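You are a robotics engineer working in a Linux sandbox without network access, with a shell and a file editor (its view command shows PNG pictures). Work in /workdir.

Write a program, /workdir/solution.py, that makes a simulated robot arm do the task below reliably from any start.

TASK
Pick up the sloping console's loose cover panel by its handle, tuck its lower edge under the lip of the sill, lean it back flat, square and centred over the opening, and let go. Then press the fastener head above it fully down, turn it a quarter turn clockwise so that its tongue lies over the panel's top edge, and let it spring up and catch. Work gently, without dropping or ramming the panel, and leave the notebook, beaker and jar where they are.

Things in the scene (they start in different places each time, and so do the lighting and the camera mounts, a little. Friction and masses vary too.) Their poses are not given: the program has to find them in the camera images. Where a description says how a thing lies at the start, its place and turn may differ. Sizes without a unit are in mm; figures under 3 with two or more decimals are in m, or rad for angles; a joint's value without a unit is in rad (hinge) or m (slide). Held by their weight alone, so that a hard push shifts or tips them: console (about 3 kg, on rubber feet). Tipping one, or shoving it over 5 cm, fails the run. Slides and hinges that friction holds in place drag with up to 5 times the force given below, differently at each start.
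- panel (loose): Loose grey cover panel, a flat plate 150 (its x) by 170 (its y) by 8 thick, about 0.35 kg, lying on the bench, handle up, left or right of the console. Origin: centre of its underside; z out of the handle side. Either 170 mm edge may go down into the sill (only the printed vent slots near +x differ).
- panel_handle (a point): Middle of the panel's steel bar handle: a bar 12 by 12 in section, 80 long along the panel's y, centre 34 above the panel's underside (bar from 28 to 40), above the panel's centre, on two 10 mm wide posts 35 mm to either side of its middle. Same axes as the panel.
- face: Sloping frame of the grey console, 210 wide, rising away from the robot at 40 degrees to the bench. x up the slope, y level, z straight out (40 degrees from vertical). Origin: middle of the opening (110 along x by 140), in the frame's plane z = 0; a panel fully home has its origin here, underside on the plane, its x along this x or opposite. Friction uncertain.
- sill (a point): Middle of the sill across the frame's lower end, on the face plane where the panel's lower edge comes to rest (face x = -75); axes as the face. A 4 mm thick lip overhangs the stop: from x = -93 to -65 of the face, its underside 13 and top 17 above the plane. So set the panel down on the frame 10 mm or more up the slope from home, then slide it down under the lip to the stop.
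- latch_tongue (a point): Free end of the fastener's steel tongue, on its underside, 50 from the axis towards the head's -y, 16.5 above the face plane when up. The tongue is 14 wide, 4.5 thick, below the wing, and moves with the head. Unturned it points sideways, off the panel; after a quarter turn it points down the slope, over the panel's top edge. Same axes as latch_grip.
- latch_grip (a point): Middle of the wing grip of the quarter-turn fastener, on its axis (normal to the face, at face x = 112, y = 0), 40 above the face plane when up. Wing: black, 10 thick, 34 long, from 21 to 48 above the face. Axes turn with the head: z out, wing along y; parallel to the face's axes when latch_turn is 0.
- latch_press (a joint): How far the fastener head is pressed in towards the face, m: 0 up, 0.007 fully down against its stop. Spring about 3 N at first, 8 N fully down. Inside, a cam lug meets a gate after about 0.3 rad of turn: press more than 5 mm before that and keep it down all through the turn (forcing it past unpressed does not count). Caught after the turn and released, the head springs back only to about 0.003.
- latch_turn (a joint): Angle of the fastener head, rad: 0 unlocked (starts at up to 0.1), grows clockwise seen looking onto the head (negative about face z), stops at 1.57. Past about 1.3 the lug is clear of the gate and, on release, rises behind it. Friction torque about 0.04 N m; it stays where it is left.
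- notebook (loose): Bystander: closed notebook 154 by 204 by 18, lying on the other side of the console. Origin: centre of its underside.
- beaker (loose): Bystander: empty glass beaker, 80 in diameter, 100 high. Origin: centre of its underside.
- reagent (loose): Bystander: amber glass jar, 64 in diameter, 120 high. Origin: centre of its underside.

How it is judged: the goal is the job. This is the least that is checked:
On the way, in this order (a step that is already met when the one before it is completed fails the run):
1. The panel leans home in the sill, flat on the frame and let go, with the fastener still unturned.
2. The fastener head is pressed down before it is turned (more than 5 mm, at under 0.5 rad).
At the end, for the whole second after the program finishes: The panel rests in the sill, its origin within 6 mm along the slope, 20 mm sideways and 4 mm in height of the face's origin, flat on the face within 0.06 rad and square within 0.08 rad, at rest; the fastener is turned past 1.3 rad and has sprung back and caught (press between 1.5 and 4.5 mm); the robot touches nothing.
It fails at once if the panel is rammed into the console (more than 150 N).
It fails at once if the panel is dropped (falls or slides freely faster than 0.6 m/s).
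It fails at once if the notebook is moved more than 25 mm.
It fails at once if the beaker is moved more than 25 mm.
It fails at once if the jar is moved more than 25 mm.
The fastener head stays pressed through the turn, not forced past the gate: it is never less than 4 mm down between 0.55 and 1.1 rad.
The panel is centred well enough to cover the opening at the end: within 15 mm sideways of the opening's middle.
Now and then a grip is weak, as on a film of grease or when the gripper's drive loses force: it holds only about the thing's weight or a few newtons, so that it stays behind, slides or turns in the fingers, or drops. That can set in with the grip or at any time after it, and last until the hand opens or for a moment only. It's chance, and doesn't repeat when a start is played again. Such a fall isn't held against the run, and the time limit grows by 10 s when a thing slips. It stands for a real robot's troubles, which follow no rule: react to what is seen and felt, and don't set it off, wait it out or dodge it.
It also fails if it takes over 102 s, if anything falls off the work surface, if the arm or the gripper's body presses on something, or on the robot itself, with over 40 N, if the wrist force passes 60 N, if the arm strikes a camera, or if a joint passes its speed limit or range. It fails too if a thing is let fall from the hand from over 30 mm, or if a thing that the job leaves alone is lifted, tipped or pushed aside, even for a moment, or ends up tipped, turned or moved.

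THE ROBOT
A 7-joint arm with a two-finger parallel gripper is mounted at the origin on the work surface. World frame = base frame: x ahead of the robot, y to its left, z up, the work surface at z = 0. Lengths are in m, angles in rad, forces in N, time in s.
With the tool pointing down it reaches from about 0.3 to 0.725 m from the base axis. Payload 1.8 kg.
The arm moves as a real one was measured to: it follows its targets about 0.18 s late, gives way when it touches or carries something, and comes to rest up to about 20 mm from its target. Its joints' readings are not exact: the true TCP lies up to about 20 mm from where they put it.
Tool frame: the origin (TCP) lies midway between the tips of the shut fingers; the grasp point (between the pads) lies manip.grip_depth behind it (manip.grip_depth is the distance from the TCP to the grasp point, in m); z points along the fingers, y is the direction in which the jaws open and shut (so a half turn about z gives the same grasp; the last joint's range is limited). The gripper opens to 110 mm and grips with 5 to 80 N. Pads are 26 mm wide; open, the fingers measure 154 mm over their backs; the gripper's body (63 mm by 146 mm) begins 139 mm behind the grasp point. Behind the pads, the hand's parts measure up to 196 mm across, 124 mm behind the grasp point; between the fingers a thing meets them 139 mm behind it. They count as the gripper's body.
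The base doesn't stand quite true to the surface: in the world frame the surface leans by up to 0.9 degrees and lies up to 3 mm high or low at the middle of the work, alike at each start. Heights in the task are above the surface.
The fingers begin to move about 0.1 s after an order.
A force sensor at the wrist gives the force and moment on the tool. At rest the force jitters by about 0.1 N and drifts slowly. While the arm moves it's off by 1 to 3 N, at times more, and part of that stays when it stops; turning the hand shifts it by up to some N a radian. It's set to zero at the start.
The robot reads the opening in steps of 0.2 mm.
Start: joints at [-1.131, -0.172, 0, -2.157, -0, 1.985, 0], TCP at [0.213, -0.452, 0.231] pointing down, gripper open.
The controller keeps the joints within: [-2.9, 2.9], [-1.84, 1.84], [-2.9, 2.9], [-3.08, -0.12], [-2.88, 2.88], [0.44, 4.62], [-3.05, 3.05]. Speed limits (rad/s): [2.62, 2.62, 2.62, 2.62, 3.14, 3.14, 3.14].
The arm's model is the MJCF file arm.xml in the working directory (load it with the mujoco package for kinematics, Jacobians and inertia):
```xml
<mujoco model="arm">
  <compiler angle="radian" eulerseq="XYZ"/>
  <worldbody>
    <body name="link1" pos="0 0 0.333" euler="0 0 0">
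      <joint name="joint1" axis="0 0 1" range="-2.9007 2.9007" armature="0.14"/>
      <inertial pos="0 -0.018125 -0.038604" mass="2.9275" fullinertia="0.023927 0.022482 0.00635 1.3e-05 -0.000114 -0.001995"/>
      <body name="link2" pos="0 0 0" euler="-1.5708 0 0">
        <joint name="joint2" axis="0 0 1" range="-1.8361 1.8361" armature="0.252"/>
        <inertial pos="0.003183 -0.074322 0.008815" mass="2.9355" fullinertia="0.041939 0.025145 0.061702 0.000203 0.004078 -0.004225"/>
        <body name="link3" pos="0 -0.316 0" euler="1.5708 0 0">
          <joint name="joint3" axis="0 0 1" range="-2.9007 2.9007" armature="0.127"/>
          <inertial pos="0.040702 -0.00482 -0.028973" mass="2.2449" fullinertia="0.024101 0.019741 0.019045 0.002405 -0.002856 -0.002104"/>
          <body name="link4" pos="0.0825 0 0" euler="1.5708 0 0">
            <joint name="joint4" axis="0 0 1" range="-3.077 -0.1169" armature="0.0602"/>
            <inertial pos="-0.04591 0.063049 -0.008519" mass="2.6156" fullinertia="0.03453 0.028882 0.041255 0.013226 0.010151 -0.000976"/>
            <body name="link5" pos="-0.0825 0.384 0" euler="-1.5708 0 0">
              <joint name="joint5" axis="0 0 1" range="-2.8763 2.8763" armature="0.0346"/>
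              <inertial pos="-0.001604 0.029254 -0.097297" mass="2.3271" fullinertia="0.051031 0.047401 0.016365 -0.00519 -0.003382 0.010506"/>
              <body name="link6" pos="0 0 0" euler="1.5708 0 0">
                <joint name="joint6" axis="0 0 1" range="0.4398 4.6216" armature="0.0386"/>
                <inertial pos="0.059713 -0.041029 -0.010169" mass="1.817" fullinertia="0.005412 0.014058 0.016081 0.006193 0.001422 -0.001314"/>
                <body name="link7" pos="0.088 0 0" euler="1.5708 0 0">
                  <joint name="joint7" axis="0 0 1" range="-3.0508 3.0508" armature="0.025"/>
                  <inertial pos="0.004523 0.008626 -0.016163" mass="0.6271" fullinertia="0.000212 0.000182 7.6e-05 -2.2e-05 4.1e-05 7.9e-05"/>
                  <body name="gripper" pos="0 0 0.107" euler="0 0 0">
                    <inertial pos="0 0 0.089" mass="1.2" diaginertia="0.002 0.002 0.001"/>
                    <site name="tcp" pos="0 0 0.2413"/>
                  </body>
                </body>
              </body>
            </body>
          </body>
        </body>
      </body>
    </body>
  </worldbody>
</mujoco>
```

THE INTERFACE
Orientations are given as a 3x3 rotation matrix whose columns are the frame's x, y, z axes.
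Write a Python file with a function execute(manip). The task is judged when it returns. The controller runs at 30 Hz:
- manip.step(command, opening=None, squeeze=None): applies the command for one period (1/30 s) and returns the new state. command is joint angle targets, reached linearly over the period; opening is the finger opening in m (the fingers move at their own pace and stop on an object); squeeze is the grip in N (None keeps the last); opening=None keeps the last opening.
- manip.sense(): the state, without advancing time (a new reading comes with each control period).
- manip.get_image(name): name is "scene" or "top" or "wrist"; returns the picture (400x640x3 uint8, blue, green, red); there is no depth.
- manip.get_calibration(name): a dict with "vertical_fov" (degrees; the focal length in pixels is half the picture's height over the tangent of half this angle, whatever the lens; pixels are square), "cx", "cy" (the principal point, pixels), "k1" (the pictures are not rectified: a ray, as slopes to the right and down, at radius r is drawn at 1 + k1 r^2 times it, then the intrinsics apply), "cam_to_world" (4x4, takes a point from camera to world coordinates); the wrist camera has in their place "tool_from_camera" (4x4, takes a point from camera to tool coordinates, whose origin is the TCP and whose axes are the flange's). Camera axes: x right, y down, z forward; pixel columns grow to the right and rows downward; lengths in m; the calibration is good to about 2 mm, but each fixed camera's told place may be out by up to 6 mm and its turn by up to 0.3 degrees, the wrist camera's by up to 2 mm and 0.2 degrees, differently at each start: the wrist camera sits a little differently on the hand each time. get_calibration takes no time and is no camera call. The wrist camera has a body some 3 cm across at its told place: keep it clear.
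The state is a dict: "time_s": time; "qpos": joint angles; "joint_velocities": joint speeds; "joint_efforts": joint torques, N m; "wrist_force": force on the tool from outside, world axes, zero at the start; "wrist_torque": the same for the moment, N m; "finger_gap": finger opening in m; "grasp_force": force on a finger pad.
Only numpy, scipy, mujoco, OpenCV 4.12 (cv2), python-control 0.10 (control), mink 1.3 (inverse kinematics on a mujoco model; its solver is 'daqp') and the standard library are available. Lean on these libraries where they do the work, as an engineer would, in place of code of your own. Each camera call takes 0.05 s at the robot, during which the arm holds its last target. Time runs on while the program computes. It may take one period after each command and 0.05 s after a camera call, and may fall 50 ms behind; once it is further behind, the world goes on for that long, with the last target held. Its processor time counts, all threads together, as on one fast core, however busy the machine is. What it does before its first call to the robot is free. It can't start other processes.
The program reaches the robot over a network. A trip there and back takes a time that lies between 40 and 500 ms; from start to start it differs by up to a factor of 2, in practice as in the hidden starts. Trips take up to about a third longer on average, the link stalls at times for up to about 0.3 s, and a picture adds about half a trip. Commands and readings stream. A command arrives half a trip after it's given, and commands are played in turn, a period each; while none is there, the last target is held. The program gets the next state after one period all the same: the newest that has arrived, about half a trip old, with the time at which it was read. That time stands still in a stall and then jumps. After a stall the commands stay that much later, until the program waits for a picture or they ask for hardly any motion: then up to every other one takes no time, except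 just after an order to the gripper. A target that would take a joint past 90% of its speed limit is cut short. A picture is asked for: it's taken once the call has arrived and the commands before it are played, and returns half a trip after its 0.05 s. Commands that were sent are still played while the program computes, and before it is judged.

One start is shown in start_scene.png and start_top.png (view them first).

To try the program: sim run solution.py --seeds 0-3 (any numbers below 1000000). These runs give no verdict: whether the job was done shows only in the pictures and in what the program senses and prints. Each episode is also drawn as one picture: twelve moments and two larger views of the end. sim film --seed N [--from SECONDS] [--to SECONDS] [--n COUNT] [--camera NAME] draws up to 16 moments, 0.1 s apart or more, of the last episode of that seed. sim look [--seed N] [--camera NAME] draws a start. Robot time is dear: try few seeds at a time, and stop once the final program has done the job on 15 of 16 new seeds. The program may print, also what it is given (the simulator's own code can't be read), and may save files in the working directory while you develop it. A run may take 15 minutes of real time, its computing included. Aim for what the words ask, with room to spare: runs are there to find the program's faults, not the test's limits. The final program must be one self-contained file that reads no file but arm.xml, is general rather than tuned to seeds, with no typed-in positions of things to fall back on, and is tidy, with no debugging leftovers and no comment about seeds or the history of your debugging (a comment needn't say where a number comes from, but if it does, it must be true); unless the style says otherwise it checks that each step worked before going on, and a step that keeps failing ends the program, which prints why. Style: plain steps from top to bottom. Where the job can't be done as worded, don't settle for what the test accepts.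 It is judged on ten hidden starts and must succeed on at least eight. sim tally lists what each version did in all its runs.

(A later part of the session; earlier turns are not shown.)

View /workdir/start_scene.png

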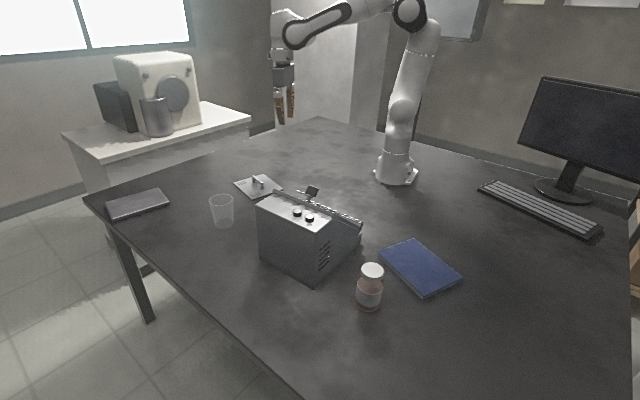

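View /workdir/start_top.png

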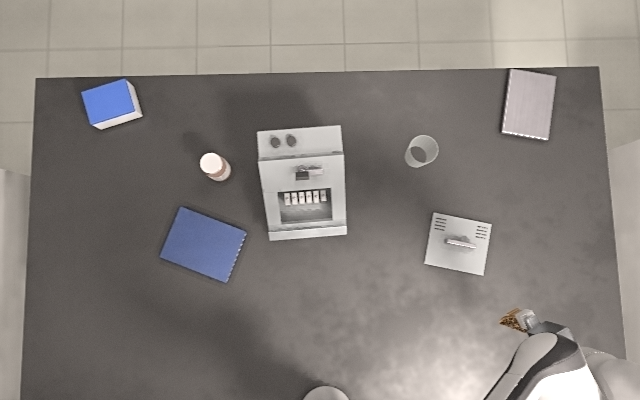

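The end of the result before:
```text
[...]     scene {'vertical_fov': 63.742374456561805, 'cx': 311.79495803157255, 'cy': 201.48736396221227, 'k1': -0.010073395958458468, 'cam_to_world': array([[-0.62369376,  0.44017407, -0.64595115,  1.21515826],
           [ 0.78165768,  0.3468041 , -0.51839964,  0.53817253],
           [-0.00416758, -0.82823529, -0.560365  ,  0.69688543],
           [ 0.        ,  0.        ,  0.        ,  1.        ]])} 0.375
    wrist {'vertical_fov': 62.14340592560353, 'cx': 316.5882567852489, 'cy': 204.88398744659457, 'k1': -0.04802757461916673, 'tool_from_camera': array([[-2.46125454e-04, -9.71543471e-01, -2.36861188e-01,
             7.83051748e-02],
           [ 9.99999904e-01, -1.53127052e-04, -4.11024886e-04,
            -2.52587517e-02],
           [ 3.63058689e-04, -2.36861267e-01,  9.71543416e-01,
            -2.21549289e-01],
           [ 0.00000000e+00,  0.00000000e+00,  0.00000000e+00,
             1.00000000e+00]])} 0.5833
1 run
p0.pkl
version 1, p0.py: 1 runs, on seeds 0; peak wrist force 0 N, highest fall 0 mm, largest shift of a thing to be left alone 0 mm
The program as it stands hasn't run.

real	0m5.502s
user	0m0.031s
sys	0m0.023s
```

```bash
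cd /workdir; cat > p1.py <<'E'
import numpy as np, pickle, mujoco, mink
from scipy.spatial.transform import Rotation as Rot
M=mujoco.MjModel.from_xml_path('arm.xml'); C=mink.Configuration(M)
def fk(q):
    C.update(np.array(q)); return C.get_transform_frame_to_world('tcp','site').as_matrix()
task=mink.FrameTask('tcp','site',1.0,0.3,lm_damping=1e-3); post=mink.PostureTask(M,cost=np.array([0,0,0.01,0,0,0,0])); post.set_target(np.zeros(7))
def ik(T,q,n=60):
    C.update(np.array(q)); task.set_target(mink.SE3.from_matrix(T))
    for i in range(n):
        C.integrate_inplace(mink.solve_ik(C,[task,post],1.0,'daqp',1e-4),0.5)
    return C.q.copy()
def P(p=(0,0,0),r=(0,0,0)):
    T=np.eye(4);T[:3,3]=p;T[:3,:3]=Rot.from_rotvec(r).as_matrix();return T
G=np.eye(4);G[:3,:3]=[[0,1,0],[1,0,0],[0,0,-1]]
face=P((.588,-.005,.1),(0,0,-.23))@P(r=(0,-np.radians(40),0))
panel=P((.551,-.262,0),(0,0,.45))
targets=[panel@P((0,0,.25))@G,panel@P((0,0,.12))@G,panel@P((0,0,.07))@G,panel@P((0,0,.3))@G,face@P((0,0,.22))@G,face@P((0.02,0,.12))@G,face@P((0.02,0,.07))@G,face@P((0.112,0,.09))@G,face@P((0.112,0,.09),(0,0,-1.57))@G,face@P((0.04,0,.16),(0,0,-1.57))@G]
qs=[];q=np.array([-1.131,-0.172,0,-2.157,0,1.985,-1.5])
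for T in targets:
    q=ik(T,q);qs.append(q);print(q.round(2),np.abs(fk(q)-T).max().round(5))
def execute(manip):
    log=[];ims=[]
    q=np.array([-1.131,-0.172,0,-2.157,0,1.985,0])
    for g in qs:
        n=int(30*max(1.0,np.abs(g-q).max()/0.8))
        for i in range(1,n+36):
            u=min(1,i/n);u=u**3*(10-15*u+6*u*u)
            c=q+(g-q)*u; s=manip.step(c,opening=0.06); log.append((c,s))
        q=g
        ims.append(({n:(manip.get_image(n),manip.get_calibration(n)) for n in ('wrist','top','scene')},manip.sense()))
        print((1000*(fk(s['qpos'])-fk(g))[:3,3]).round(1),(s['qpos']-g).round(4),s['wrist_force'].round(1))
    pickle.dump((log,ims),open('d/p1.pkl','wb'))
E
python3 p1.py && time sim run p1.py --seeds 0; python3 -c "
import cv2,numpy as np,pickle
log,ims=pickle.load(open('d/p1.pkl','rb'))
I=[i[0]['wrist'][0] for i in ims]
cv2.imwrite('m.png',np.vstack([np.hstack(I[i:i+2]) for i in range(0,10,2)]))
"
```

View /workdir/m.png

```text
[-0.44  0.16  0.   -1.71 -0.    1.87 -2.46] 0.0
[-0.44  0.25  0.   -1.92 -0.    2.17 -2.46] 0.0
[-0.44  0.32 -0.   -1.96 -0.    2.28 -2.46] 0.0
[-0.44  0.15  0.   -1.59 -0.    1.74 -2.46] 0.0
[ 0.16 -0.95  0.01 -2.96 -0.51  2.61 -0.81] 1e-05
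[-0.02 -0.48  0.   -2.83 -0.88  2.97 -0.54] 0.0
[-0.09 -0.26  0.   -2.69 -1.31  3.05 -0.16] 0.0
[-0.03 -0.27 -0.   -2.56 -0.66  2.94 -0.77] 0.0
[-0.03 -0.27  0.   -2.56 -0.66  2.94  0.8 ] 0.0
[ 0.05 -0.62 -0.   -2.83 -0.61  2.83  0.81] 0.0
seed 0: ran (33.61 s, 0.1 s of it while the program computed)
  peaks (forces smoothed over 0.04 s; joint_speed as a share of its limit): {'wrist_N': 2.94, 'joint_speed': 0.49}
  printed:
    [-0.44  0.16  0.   -1.71 -0.    1.87 -2.46] 0.0
    [-0.44  0.25  0.   -1.92 -0.    2.17 -2.46] 0.0
    [-0.44  0.32 -0.   -1.96 -0.    2.28 -2.46] 0.0
    [-0.44  0.15  0.   -1.59 -0.    1.74 -2.46] 0.0
    [ 0.16 -0.95  0.01 -2.96 -0.51  2.61 -0.81] 1e-05
    [-0.02 -0.48  0.   -2.83 -0.88  2.97 -0.54] 0.0
    [-0.09 -0.26  0.   -2.69 -1.31  3.05 -0.16] 0.0
    [-0.03 -0.27 -0.   -2.56 -0.66  2.94 -0.77] 0.0
    [-0.03 -0.27  0.   -2.56 -0.66  2.94  0.8 ] 0.0
    [ 0.05 -0.62 -0.   -2.83 -0.61  2.83  0.81] 0.0
    [-0.5  0.1 -7.4] [-0.0033 -0.0074  0.003  -0.0305  0.      0.0307  0.0137] [-0.5 -1.8 -0.3]
    [-2.4  1.1 -9.2] [-0.0033  0.0268  0.003   0.0194  0.     -0.0186  0.0136] [-0.2 -1.5 -0.1]
    [-3.5  1.6 -5.1] [-0.0033  0.016   0.003   0.0152  0.     -0.0224  0.0137] [-0.5 -1.6 -0.1]
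    [ 1.3 -0.8 -6.7] [-0.0033  0.0031  0.003  -0.0132  0.      0.0175  0.0133] [-0.3 -1.7  0. ]
    [-1.5 -2.9 -7.1] [-0.007   0.0248  0.0072  0.0137  0.022  -0.0184 -0.0273] [-0.5 -1.5 -0.4]
    [ -5.5   0.1 -11.3] [ 0.0064  0.0124  0.0015 -0.0047  0.0258 -0.0129 -0.0279] [-0.9 -1.5 -0.4]
    [-5.8 -0.9 -8.8] [ 0.0086  0.0042  0.0017 -0.0096  0.0268 -0.0193 -0.028 ] [-0.7 -1.2 -0.3]
    [ 0.7  0.7 -7.2] [-0.0126  0.015   0.0017 -0.0077 -0.0234  0.0317  0.0265] [-0.6 -1.4 -0.5]
    [ 0.9  0.7 -7. ] [-0.0121  0.015   0.0016 -0.0076 -0.0118  0.0317 -0.0165] [-0.7 -0.2 -0.5]
    [ 6.5 -1.3 -4.9] [-0.0156  0.0344  0.0017  0.0101 -0.0156  0.0293 -0.0122] [-0.5 -0.2 -0.2]
seed 0 drawn, picture: /workdir/pics/film_2_0.png
1 run

real	0m51.430s
user	0m0.040s
sys	0m0.035s
```

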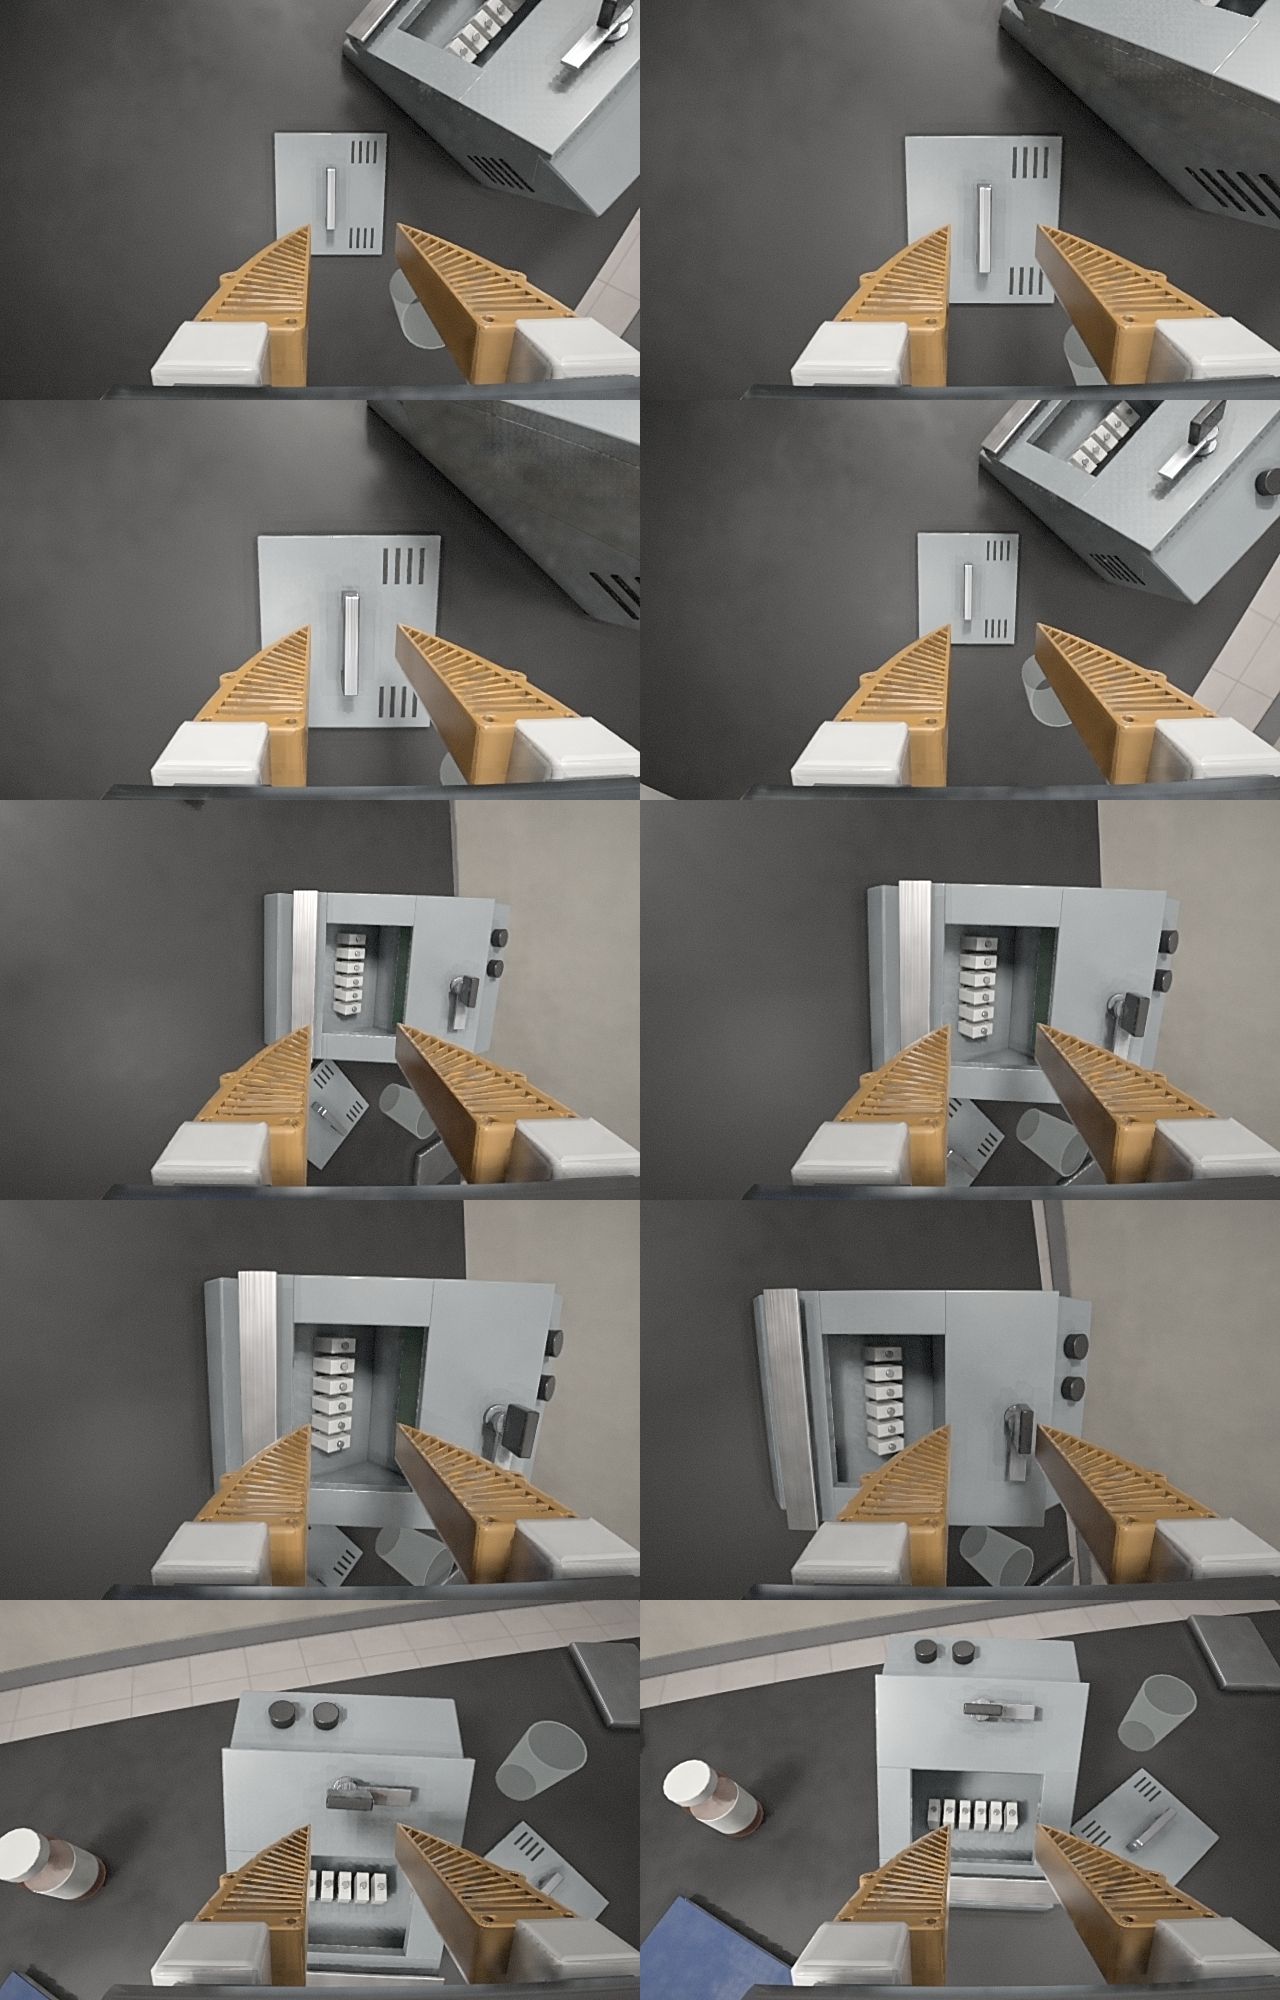

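```bash
cd /workdir; python3 -c "import matplotlib; print(matplotlib.__version__)"; cat > plot.py <<'E'
import cv2,numpy as np
def plot(rows,t,fn='pl.png',W=1600,H=230):
    out=[]
    cols=[(0,0,220),(0,150,0),(220,0,0),(0,160,200),(200,0,200),(160,160,0),(0,0,0)]
    for name,Y in rows:
        Y=np.asarray(Y,float).reshape(len(t),-1);im=np.full((H,W,3),255,np.uint8)
        lo,hi=np.nanmin(Y),np.nanmax(Y)+1e-9
        X=lambda x:60+(np.asarray(x)-t[0])/(t[-1]-t[0])*(W-70);V=lambda y:H-15-(np.asarray(y)-lo)/(hi-lo)*(H-30)
        for s in range(int(t[0])+1,int(t[-1])+1):
            cv2.line(im,(int(X(s)),0),(int(X(s)),H),(230,)*3);
            if t[-1]-t[0]<45 or s%2==0: cv2.putText(im,str(s),(int(X(s)),H-3),0,.35,(0,0,0))
        for y in np.linspace(lo,hi,5): cv2.line(im,(60,int(V(y))),(W,int(V(y))),(230,)*3);cv2.putText(im,'%.3g'%y,(0,int(V(y))),0,.4,(0,0,0))
        if lo<0<hi: cv2.line(im,(60,int(V(0))),(W,int(V(0))),(150,)*3)
        for k in range(Y.shape[1]): cv2.polylines(im,[np.c_[X(t),V(Y[:,k])].astype(np.int32)],False,cols[k%7],1,cv2.LINE_AA)
        cv2.putText(im,name,(70,14),0,.5,(0,0,0));out.append(im)
    cv2.imwrite(fn,np.vstack(out))
E
python3 - <<'E' | tail -5
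from p1 import *
from plot import *
log,ims=pickle.load(open('d/p1.pkl','rb'))
t=np.array([s['time_s'] for c,s in log]);q=np.array([s['qpos'] for c,s in log]);c=np.array([c for c,s in log])
Tq=np.array([fk(x) for x in q]);Tc=np.array([fk(x) for x in c])
re=Rot.from_matrix(Tq[:,:3,:3]@Tc[:,:3,:3].transpose(0,2,1)).as_rotvec()
plot([('pos',Tq[:,:3,3]),('err',np.clip(Tq[:,:3,3]-Tc[:,:3,3],-.03,.03)),('rot',np.clip(re,-.1,.1)),('qerr',np.clip(q-c,-.06,.06)),('F',[s['wrist_force'] for c,s in log]),('M',[s['wrist_torque'] for c,s in log])],t)
cv2.imwrite('z.png',np.vstack([cv2.resize(ims[k][0]['wrist'][0][y:y+270,x:x+400],None,fx=3.5,fy=3.5,interpolation=cv2.INTER_CUBIC) for k,x,y in ((6,190,60),(9,160,20))]))
E
```

View /workdir/pl.png

View /workdir/z.png

```text
3.11.2
[-0.02 -0.48  0.   -2.83 -0.88  2.97 -0.54] 0.0
[-0.09 -0.26  0.   -2.69 -1.31  3.05 -0.16] 0.0
[-0.03 -0.27 -0.   -2.56 -0.66  2.94 -0.77] 0.0
[-0.03 -0.27  0.   -2.56 -0.66  2.94  0.8 ] 0.0
[ 0.05 -0.62 -0.   -2.83 -0.61  2.83  0.81] 0.0
```

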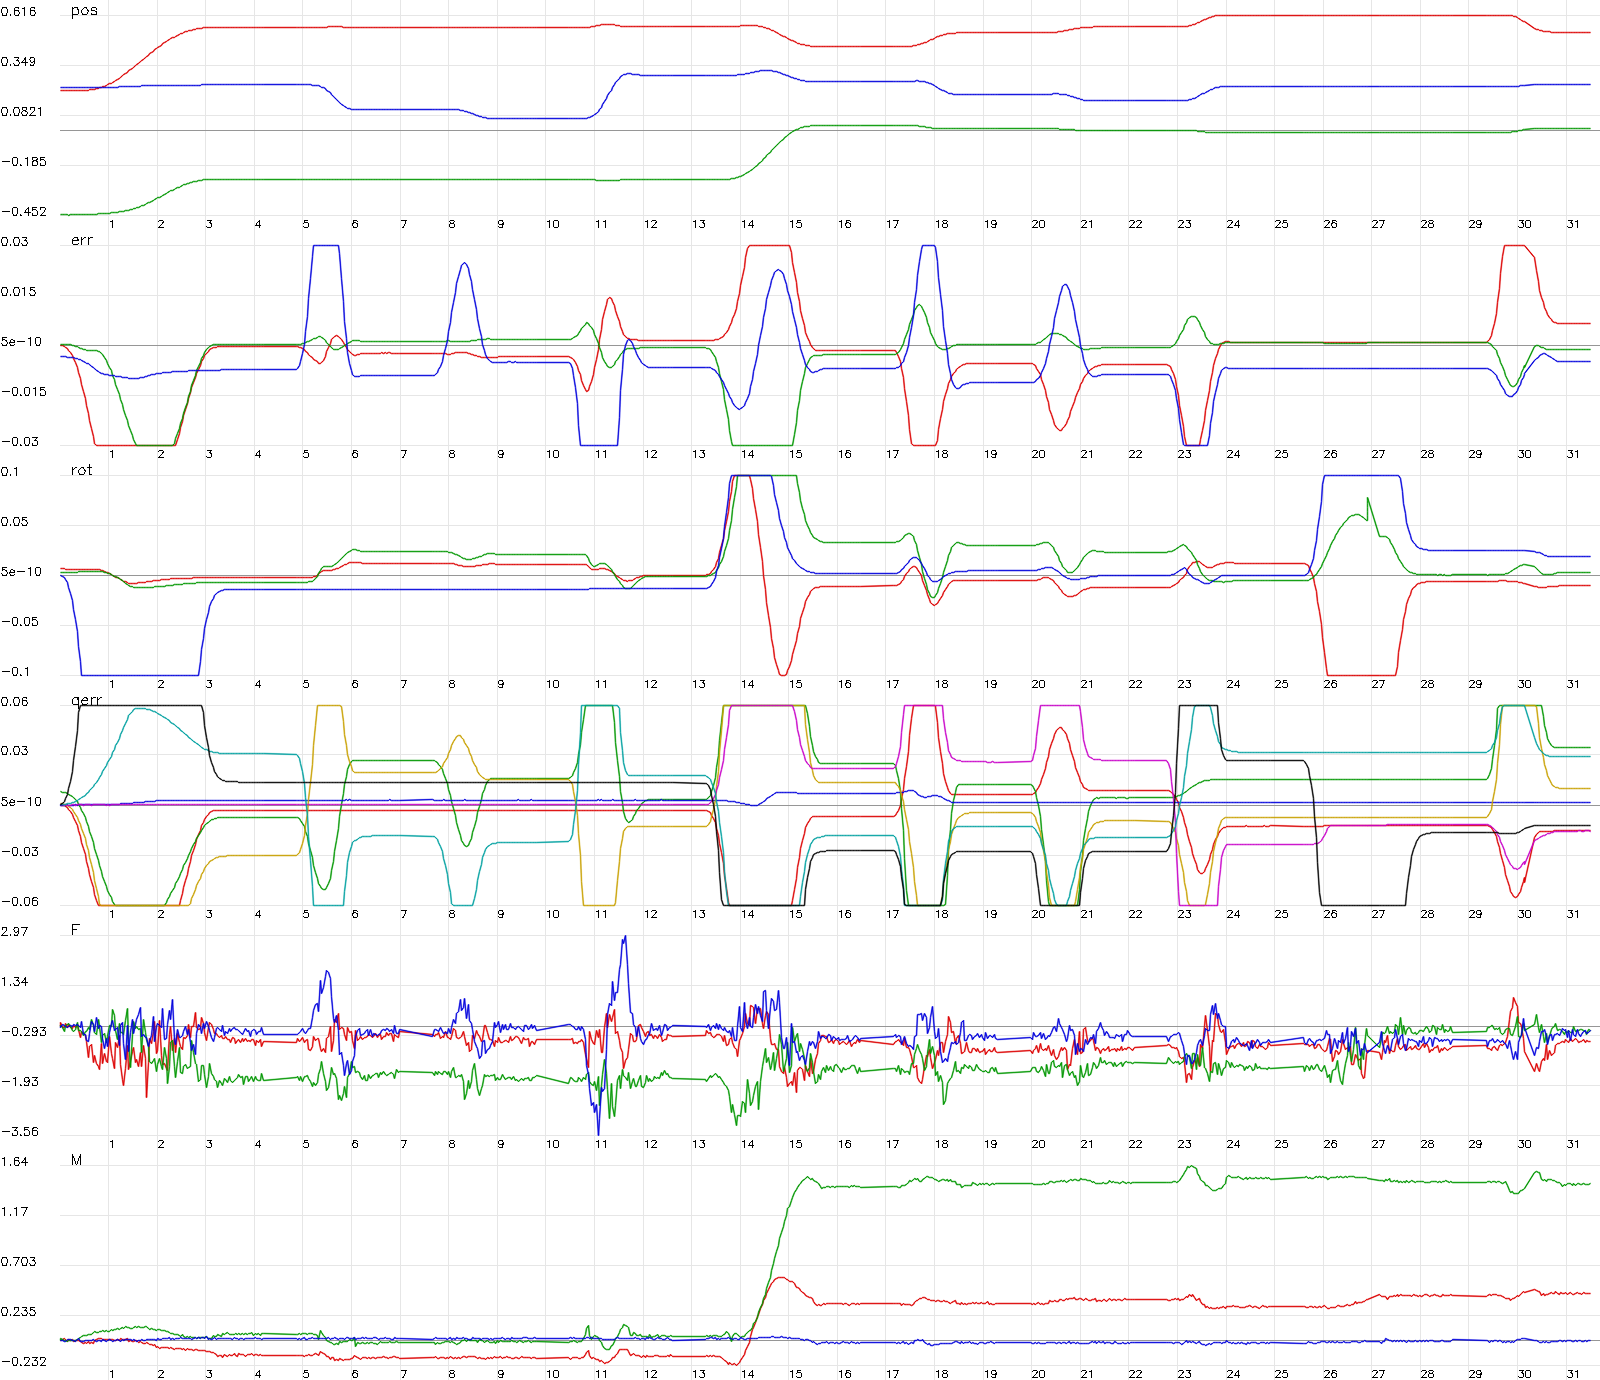

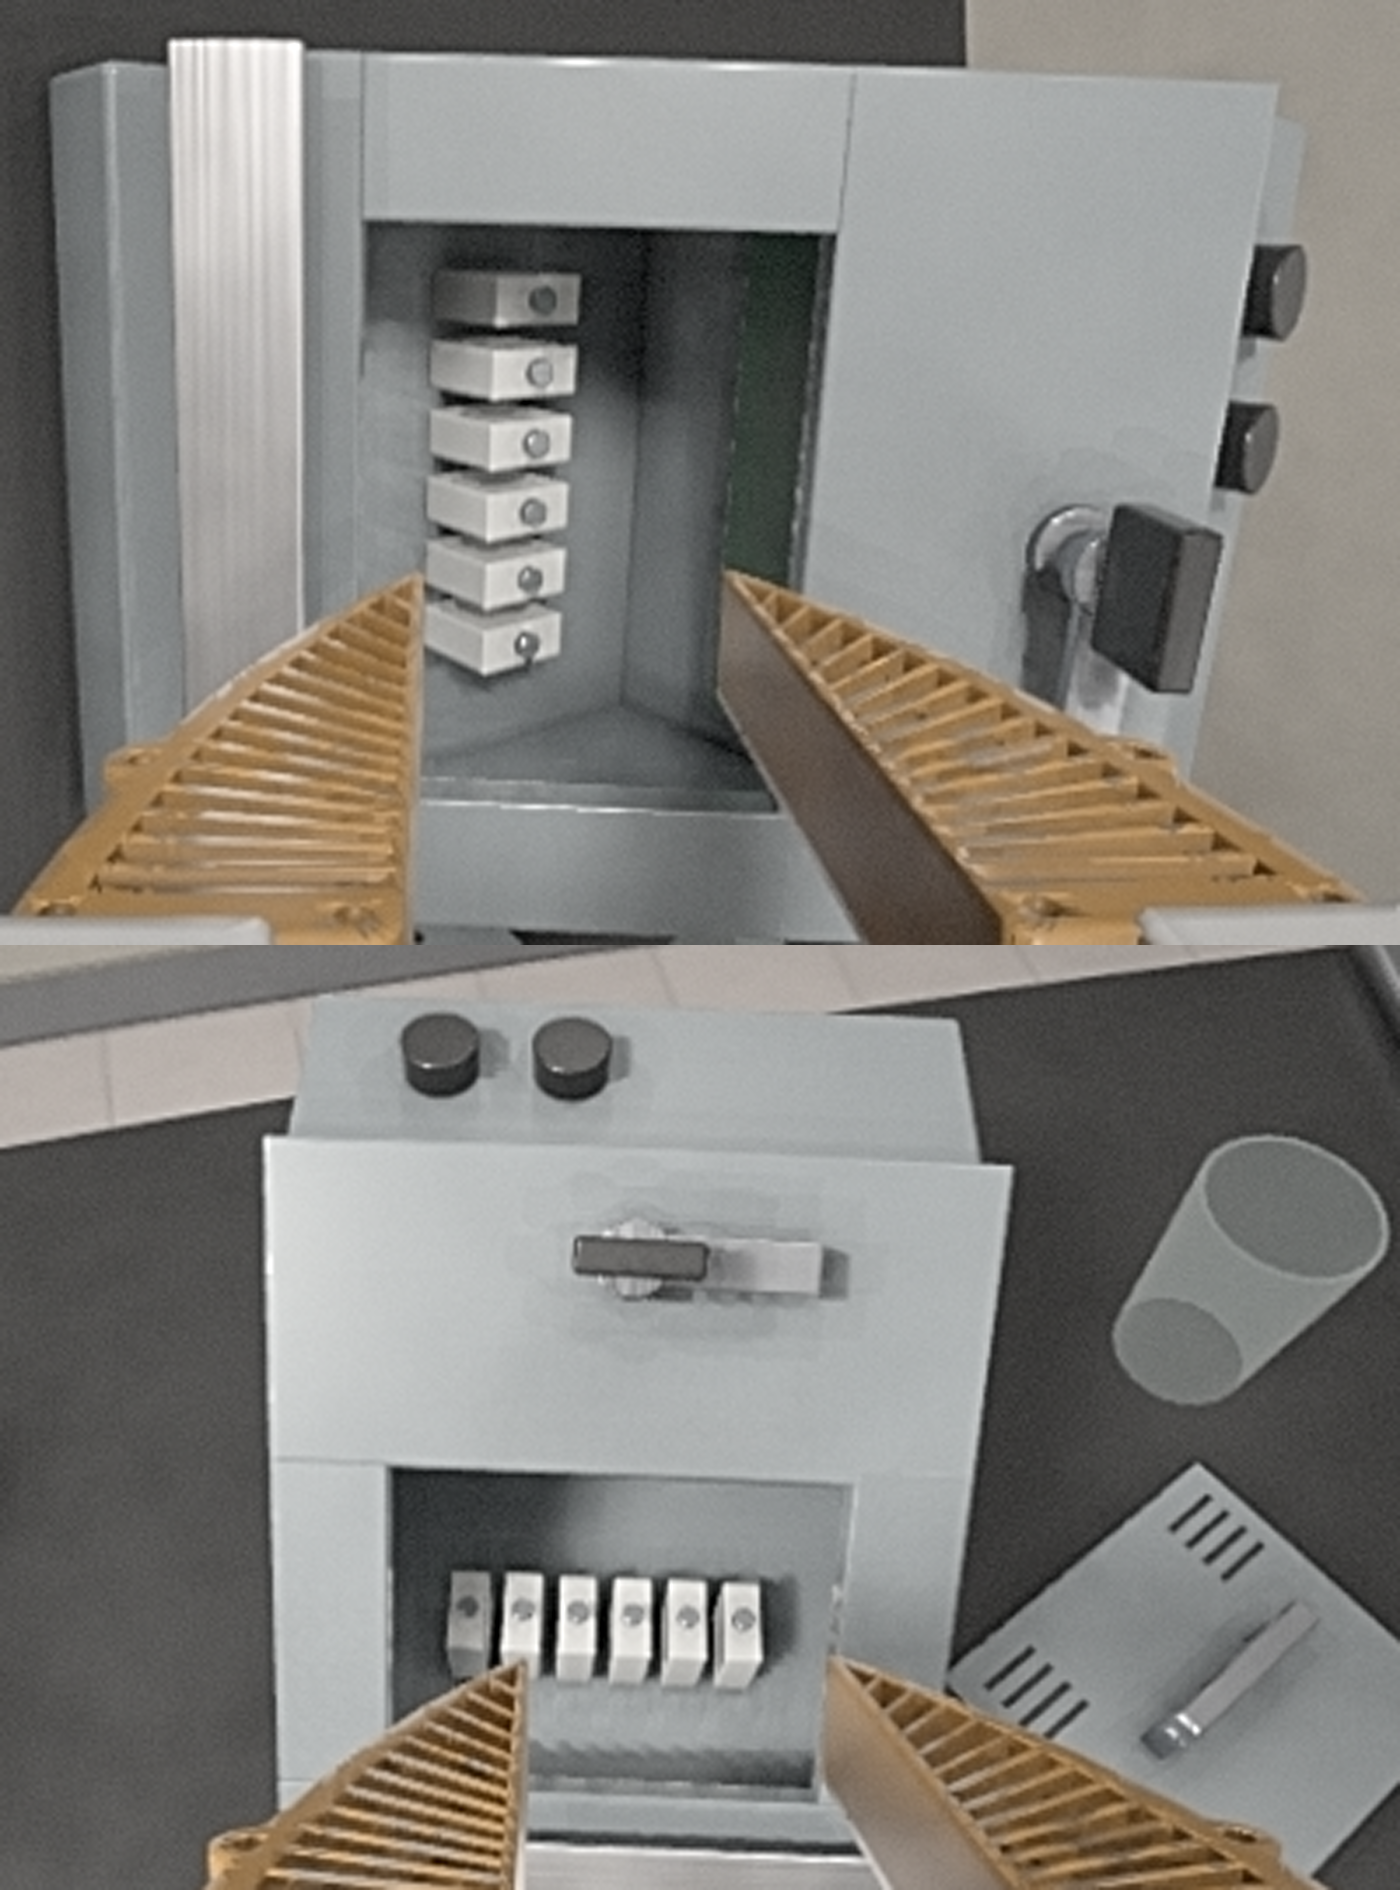

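```bash
cd /workdir; cat > id.py <<'E'
from p1 import *
from plot import *
np.set_printoptions(precision=3,suppress=True,linewidth=160)
log,ims=pickle.load(open('d/p1.pkl','rb'))
t=np.array([s['time_s'] for c,s in log]);q=np.array([s['qpos'] for c,s in log]);c=np.array([c for c,s in log]);v=np.array([s['joint_velocities'] for c,s in log]);tau=np.array([s['joint_efforts'] for c,s in log])
D=mujoco.MjData(M);g=[];Js=[]
for a,b in zip(q,v):
    D.qpos[:]=a;D.qvel[:]=b;mujoco.mj_forward(M,D);g.append(D.qfrc_bias.copy());J=np.zeros((6,7));mujoco.mj_jac(M,D,J[:3],J[3:],D.body('gripper').xpos,D.body('gripper').id);Js.append(J)
g=np.array(g);Js=np.array(Js)
r=tau-g
plot([('j%d tau-g, 40*err, v'%j,np.c_[r[:,j],np.clip(40*(c-q)[:,j],-3,3),v[:,j]]) for j in range(7)],t,H=200)
print(np.diff(t)[:60])
E
python3 id.py | tail -4
```

View /workdir/pl.png

```text
[ 0.05 -0.62 -0.   -2.83 -0.61  2.83  0.81] 0.0
[0.017 0.033 0.033 0.033 0.033 0.033 0.033 0.033 0.033 0.033 0.033 0.033 0.033 0.033 0.033 0.033 0.033 0.033 0.033 0.033 0.033 0.033 0.033 0.033 0.033 0.033
 0.033 0.033 0.033 0.033 0.033 0.033 0.033 0.033 0.033 0.033 0.033 0.033 0.033 0.033 0.033 0.033 0.033 0.033 0.033 0.033 0.033 0.033 0.033 0.033 0.033 0.033
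 0.033 0.033 0.033 0.033 0.033 0.033 0.033 0.033]
```

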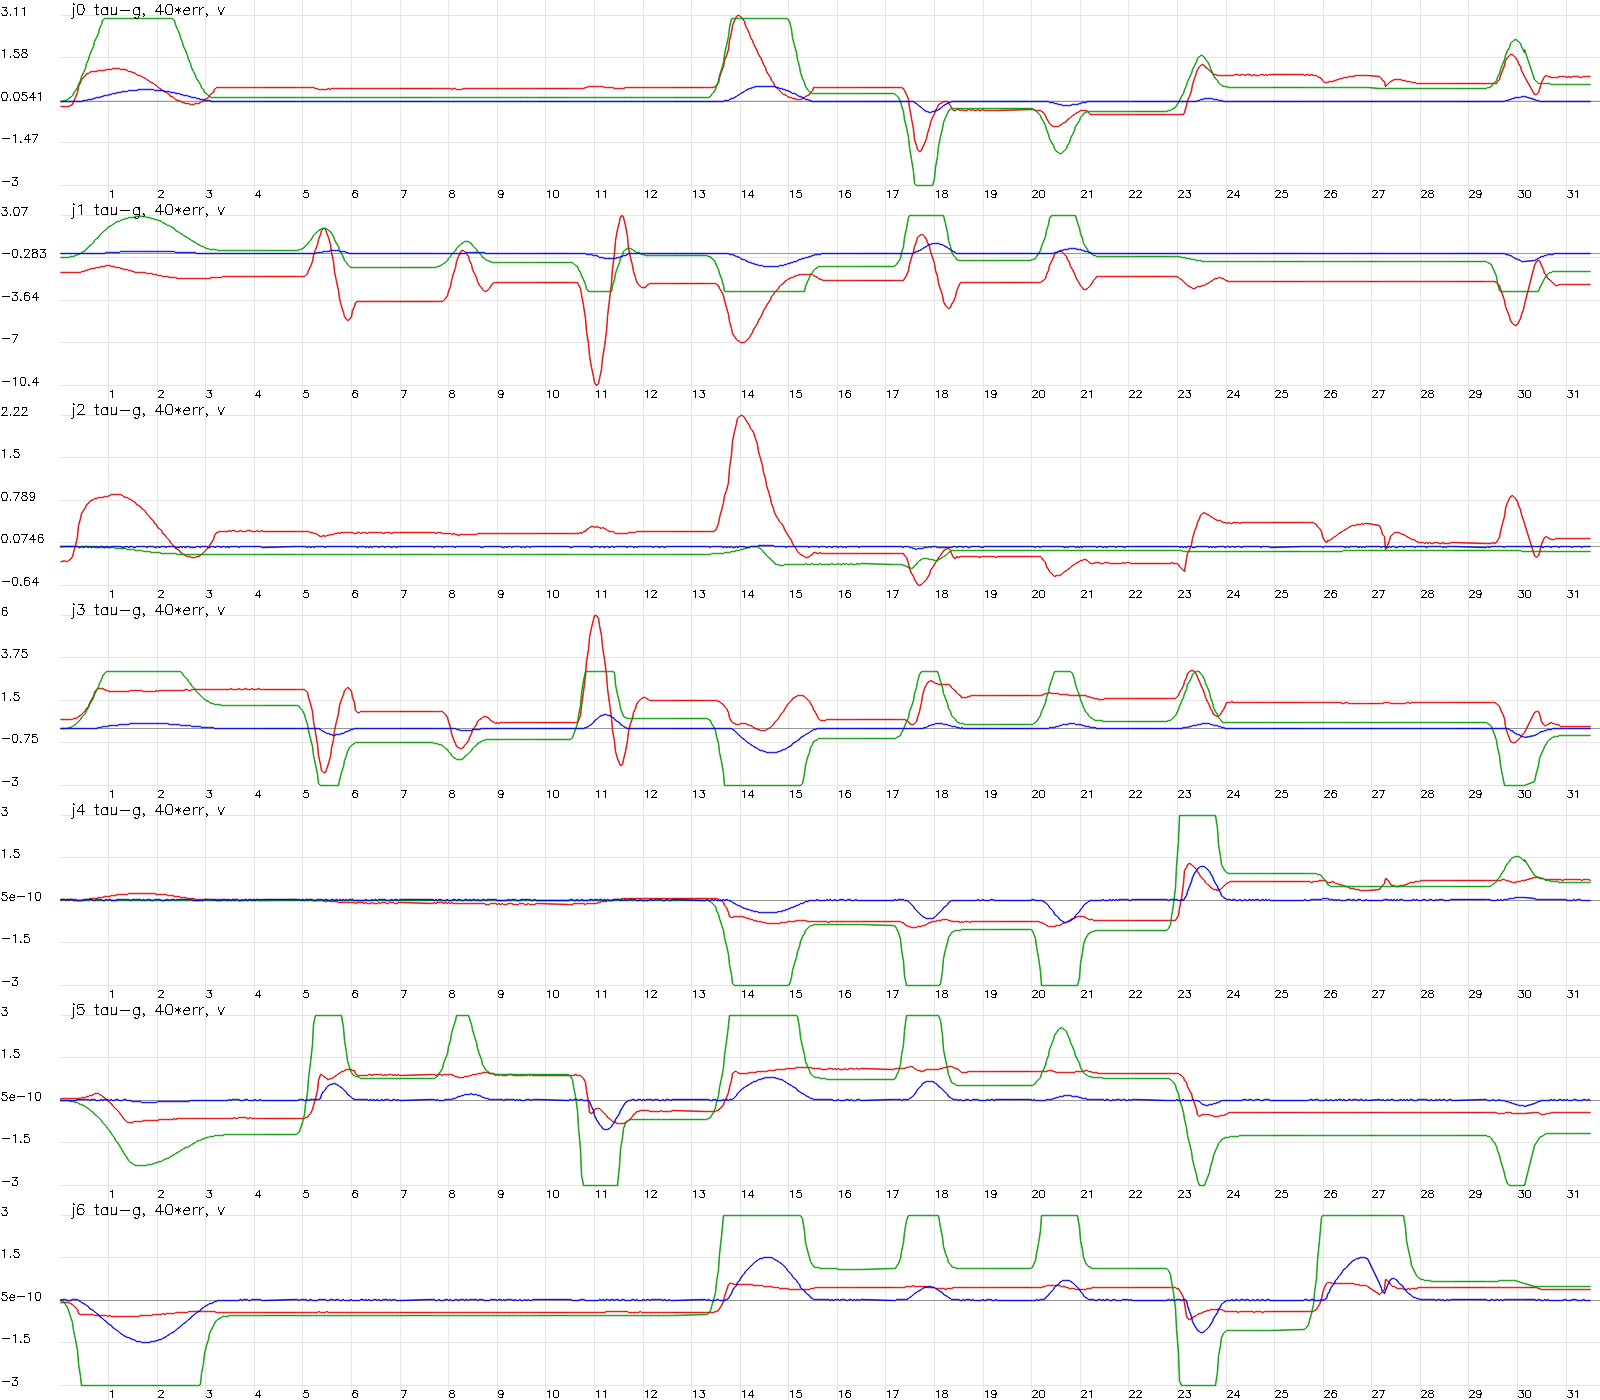

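```bash
cd /workdir; cat >> id.py <<'E'
from scipy.optimize import least_squares
idx=[i for i in range(5,len(t)-1) if t[i+1]-t[i]>0.25 and np.abs(v[i]).max()<.02]+[len(t)-1]
print(len(idx))
def jac(a,z):
    D.qpos[:]=a;mujoco.mj_forward(M,D);J=np.zeros((6,7));b=D.body('gripper');mujoco.mj_jac(M,D,J[:3],J[3:],b.xpos+z*b.xmat.reshape(3,3)[:,2],b.id);return J
def res(p):
    o=[]
    for i in idx:
        J=jac(q[i],p[9]);K=np.diag(p[:7])+J.T@np.diag([p[7]]*3+[p[8]]*3)@J
        o.append(K@(c[i]-q[i])+jac(q[i],p[11])[2]*p[10]+p[12]*g[i]-r[i])
    return np.ravel(o)
p0=np.array([40,30,50,25,35,25,10,750,15,0,0,0.1,0.])
print(res(p0).reshape(-1,7))
s=least_squares(res,p0);print(s.x);print(s.fun.reshape(-1,7))
print(np.array([r[i] for i in idx]))
E
python3 id.py | tail -33
```

```text
 0.033 0.033 0.033 0.033 0.033 0.033 0.033 0.033]
10
[[-0.052 -0.96  -0.092  1.493 -0.056  0.44   0.09 ]
 [ 0.011 -1.784 -0.057  1.458 -0.018  0.286  0.097]
 [ 0.014 -0.892 -0.052  0.96  -0.003  0.226  0.087]
 [-0.029 -0.968 -0.075  1.15  -0.075  0.275  0.09 ]
 [ 0.184 -0.158  0.025  0.321  0.062  0.024  0.025]
 [-0.197 -0.57  -0.309  1.287  0.19   0.153  0.02 ]
 [-0.395 -0.414 -0.45   1.183  0.218 -0.     0.013]
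 [ 0.011 -0.828 -0.037  1.454  0.167  0.256  0.018]
 [ 0.101 -0.775  0.044  1.354  0.147  0.246  0.066]
 [ 0.263 -0.521  0.141  0.548  0.063  0.156  0.07 ]]
[  46.191   43.28     8.335   24.554   34.881   26.563   12.615  393.101   11.529    0.001    0.    9648.281    0.002]
[[-0.138  0.488 -0.071  0.177 -0.044  0.101  0.103]
 [-0.079 -0.067 -0.038  0.268  0.01   0.082  0.11 ]
 [-0.074 -0.01  -0.03   0.326  0.03   0.092  0.1  ]
 [-0.122  0.439 -0.059  0.104 -0.072  0.093  0.103]
 [ 0.031  0.064  0.187  0.029  0.041 -0.11   0.053]
 [-0.136  0.251 -0.083  0.116  0.06  -0.114  0.053]
 [-0.202  0.342 -0.087  0.166  0.045 -0.111  0.047]
 [-0.132  0.101 -0.169  0.278  0.131 -0.073 -0.02 ]
 [-0.039  0.118 -0.074  0.255  0.023 -0.078  0.03 ]
 [ 0.043 -0.151 -0.036  0.238  0.021 -0.068  0.029]]
[[ 0.517 -1.795  0.268  2.079 -0.004 -0.637 -0.439]
 [ 0.461 -3.783  0.234  0.896 -0.102  0.878 -0.444]
 [ 0.455 -2.277  0.221  0.303 -0.139  0.877 -0.436]
 [ 0.504 -2.355  0.257  1.484  0.05  -0.385 -0.427]
 [ 0.497 -2.107 -0.111  0.452 -0.77   1.097  0.436]
 [-0.305 -2.273 -0.161  1.736 -0.761  0.998  0.431]
 [-0.463 -1.789 -0.272  1.567 -0.716  0.94   0.434]
 [ 0.959 -2.171  0.407  1.382  0.644 -0.445 -0.419]
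 [ 0.64  -2.182  0.068  1.355  0.684 -0.445  0.441]
 [ 0.881 -2.42   0.141  0.096  0.704 -0.45   0.367]]
```

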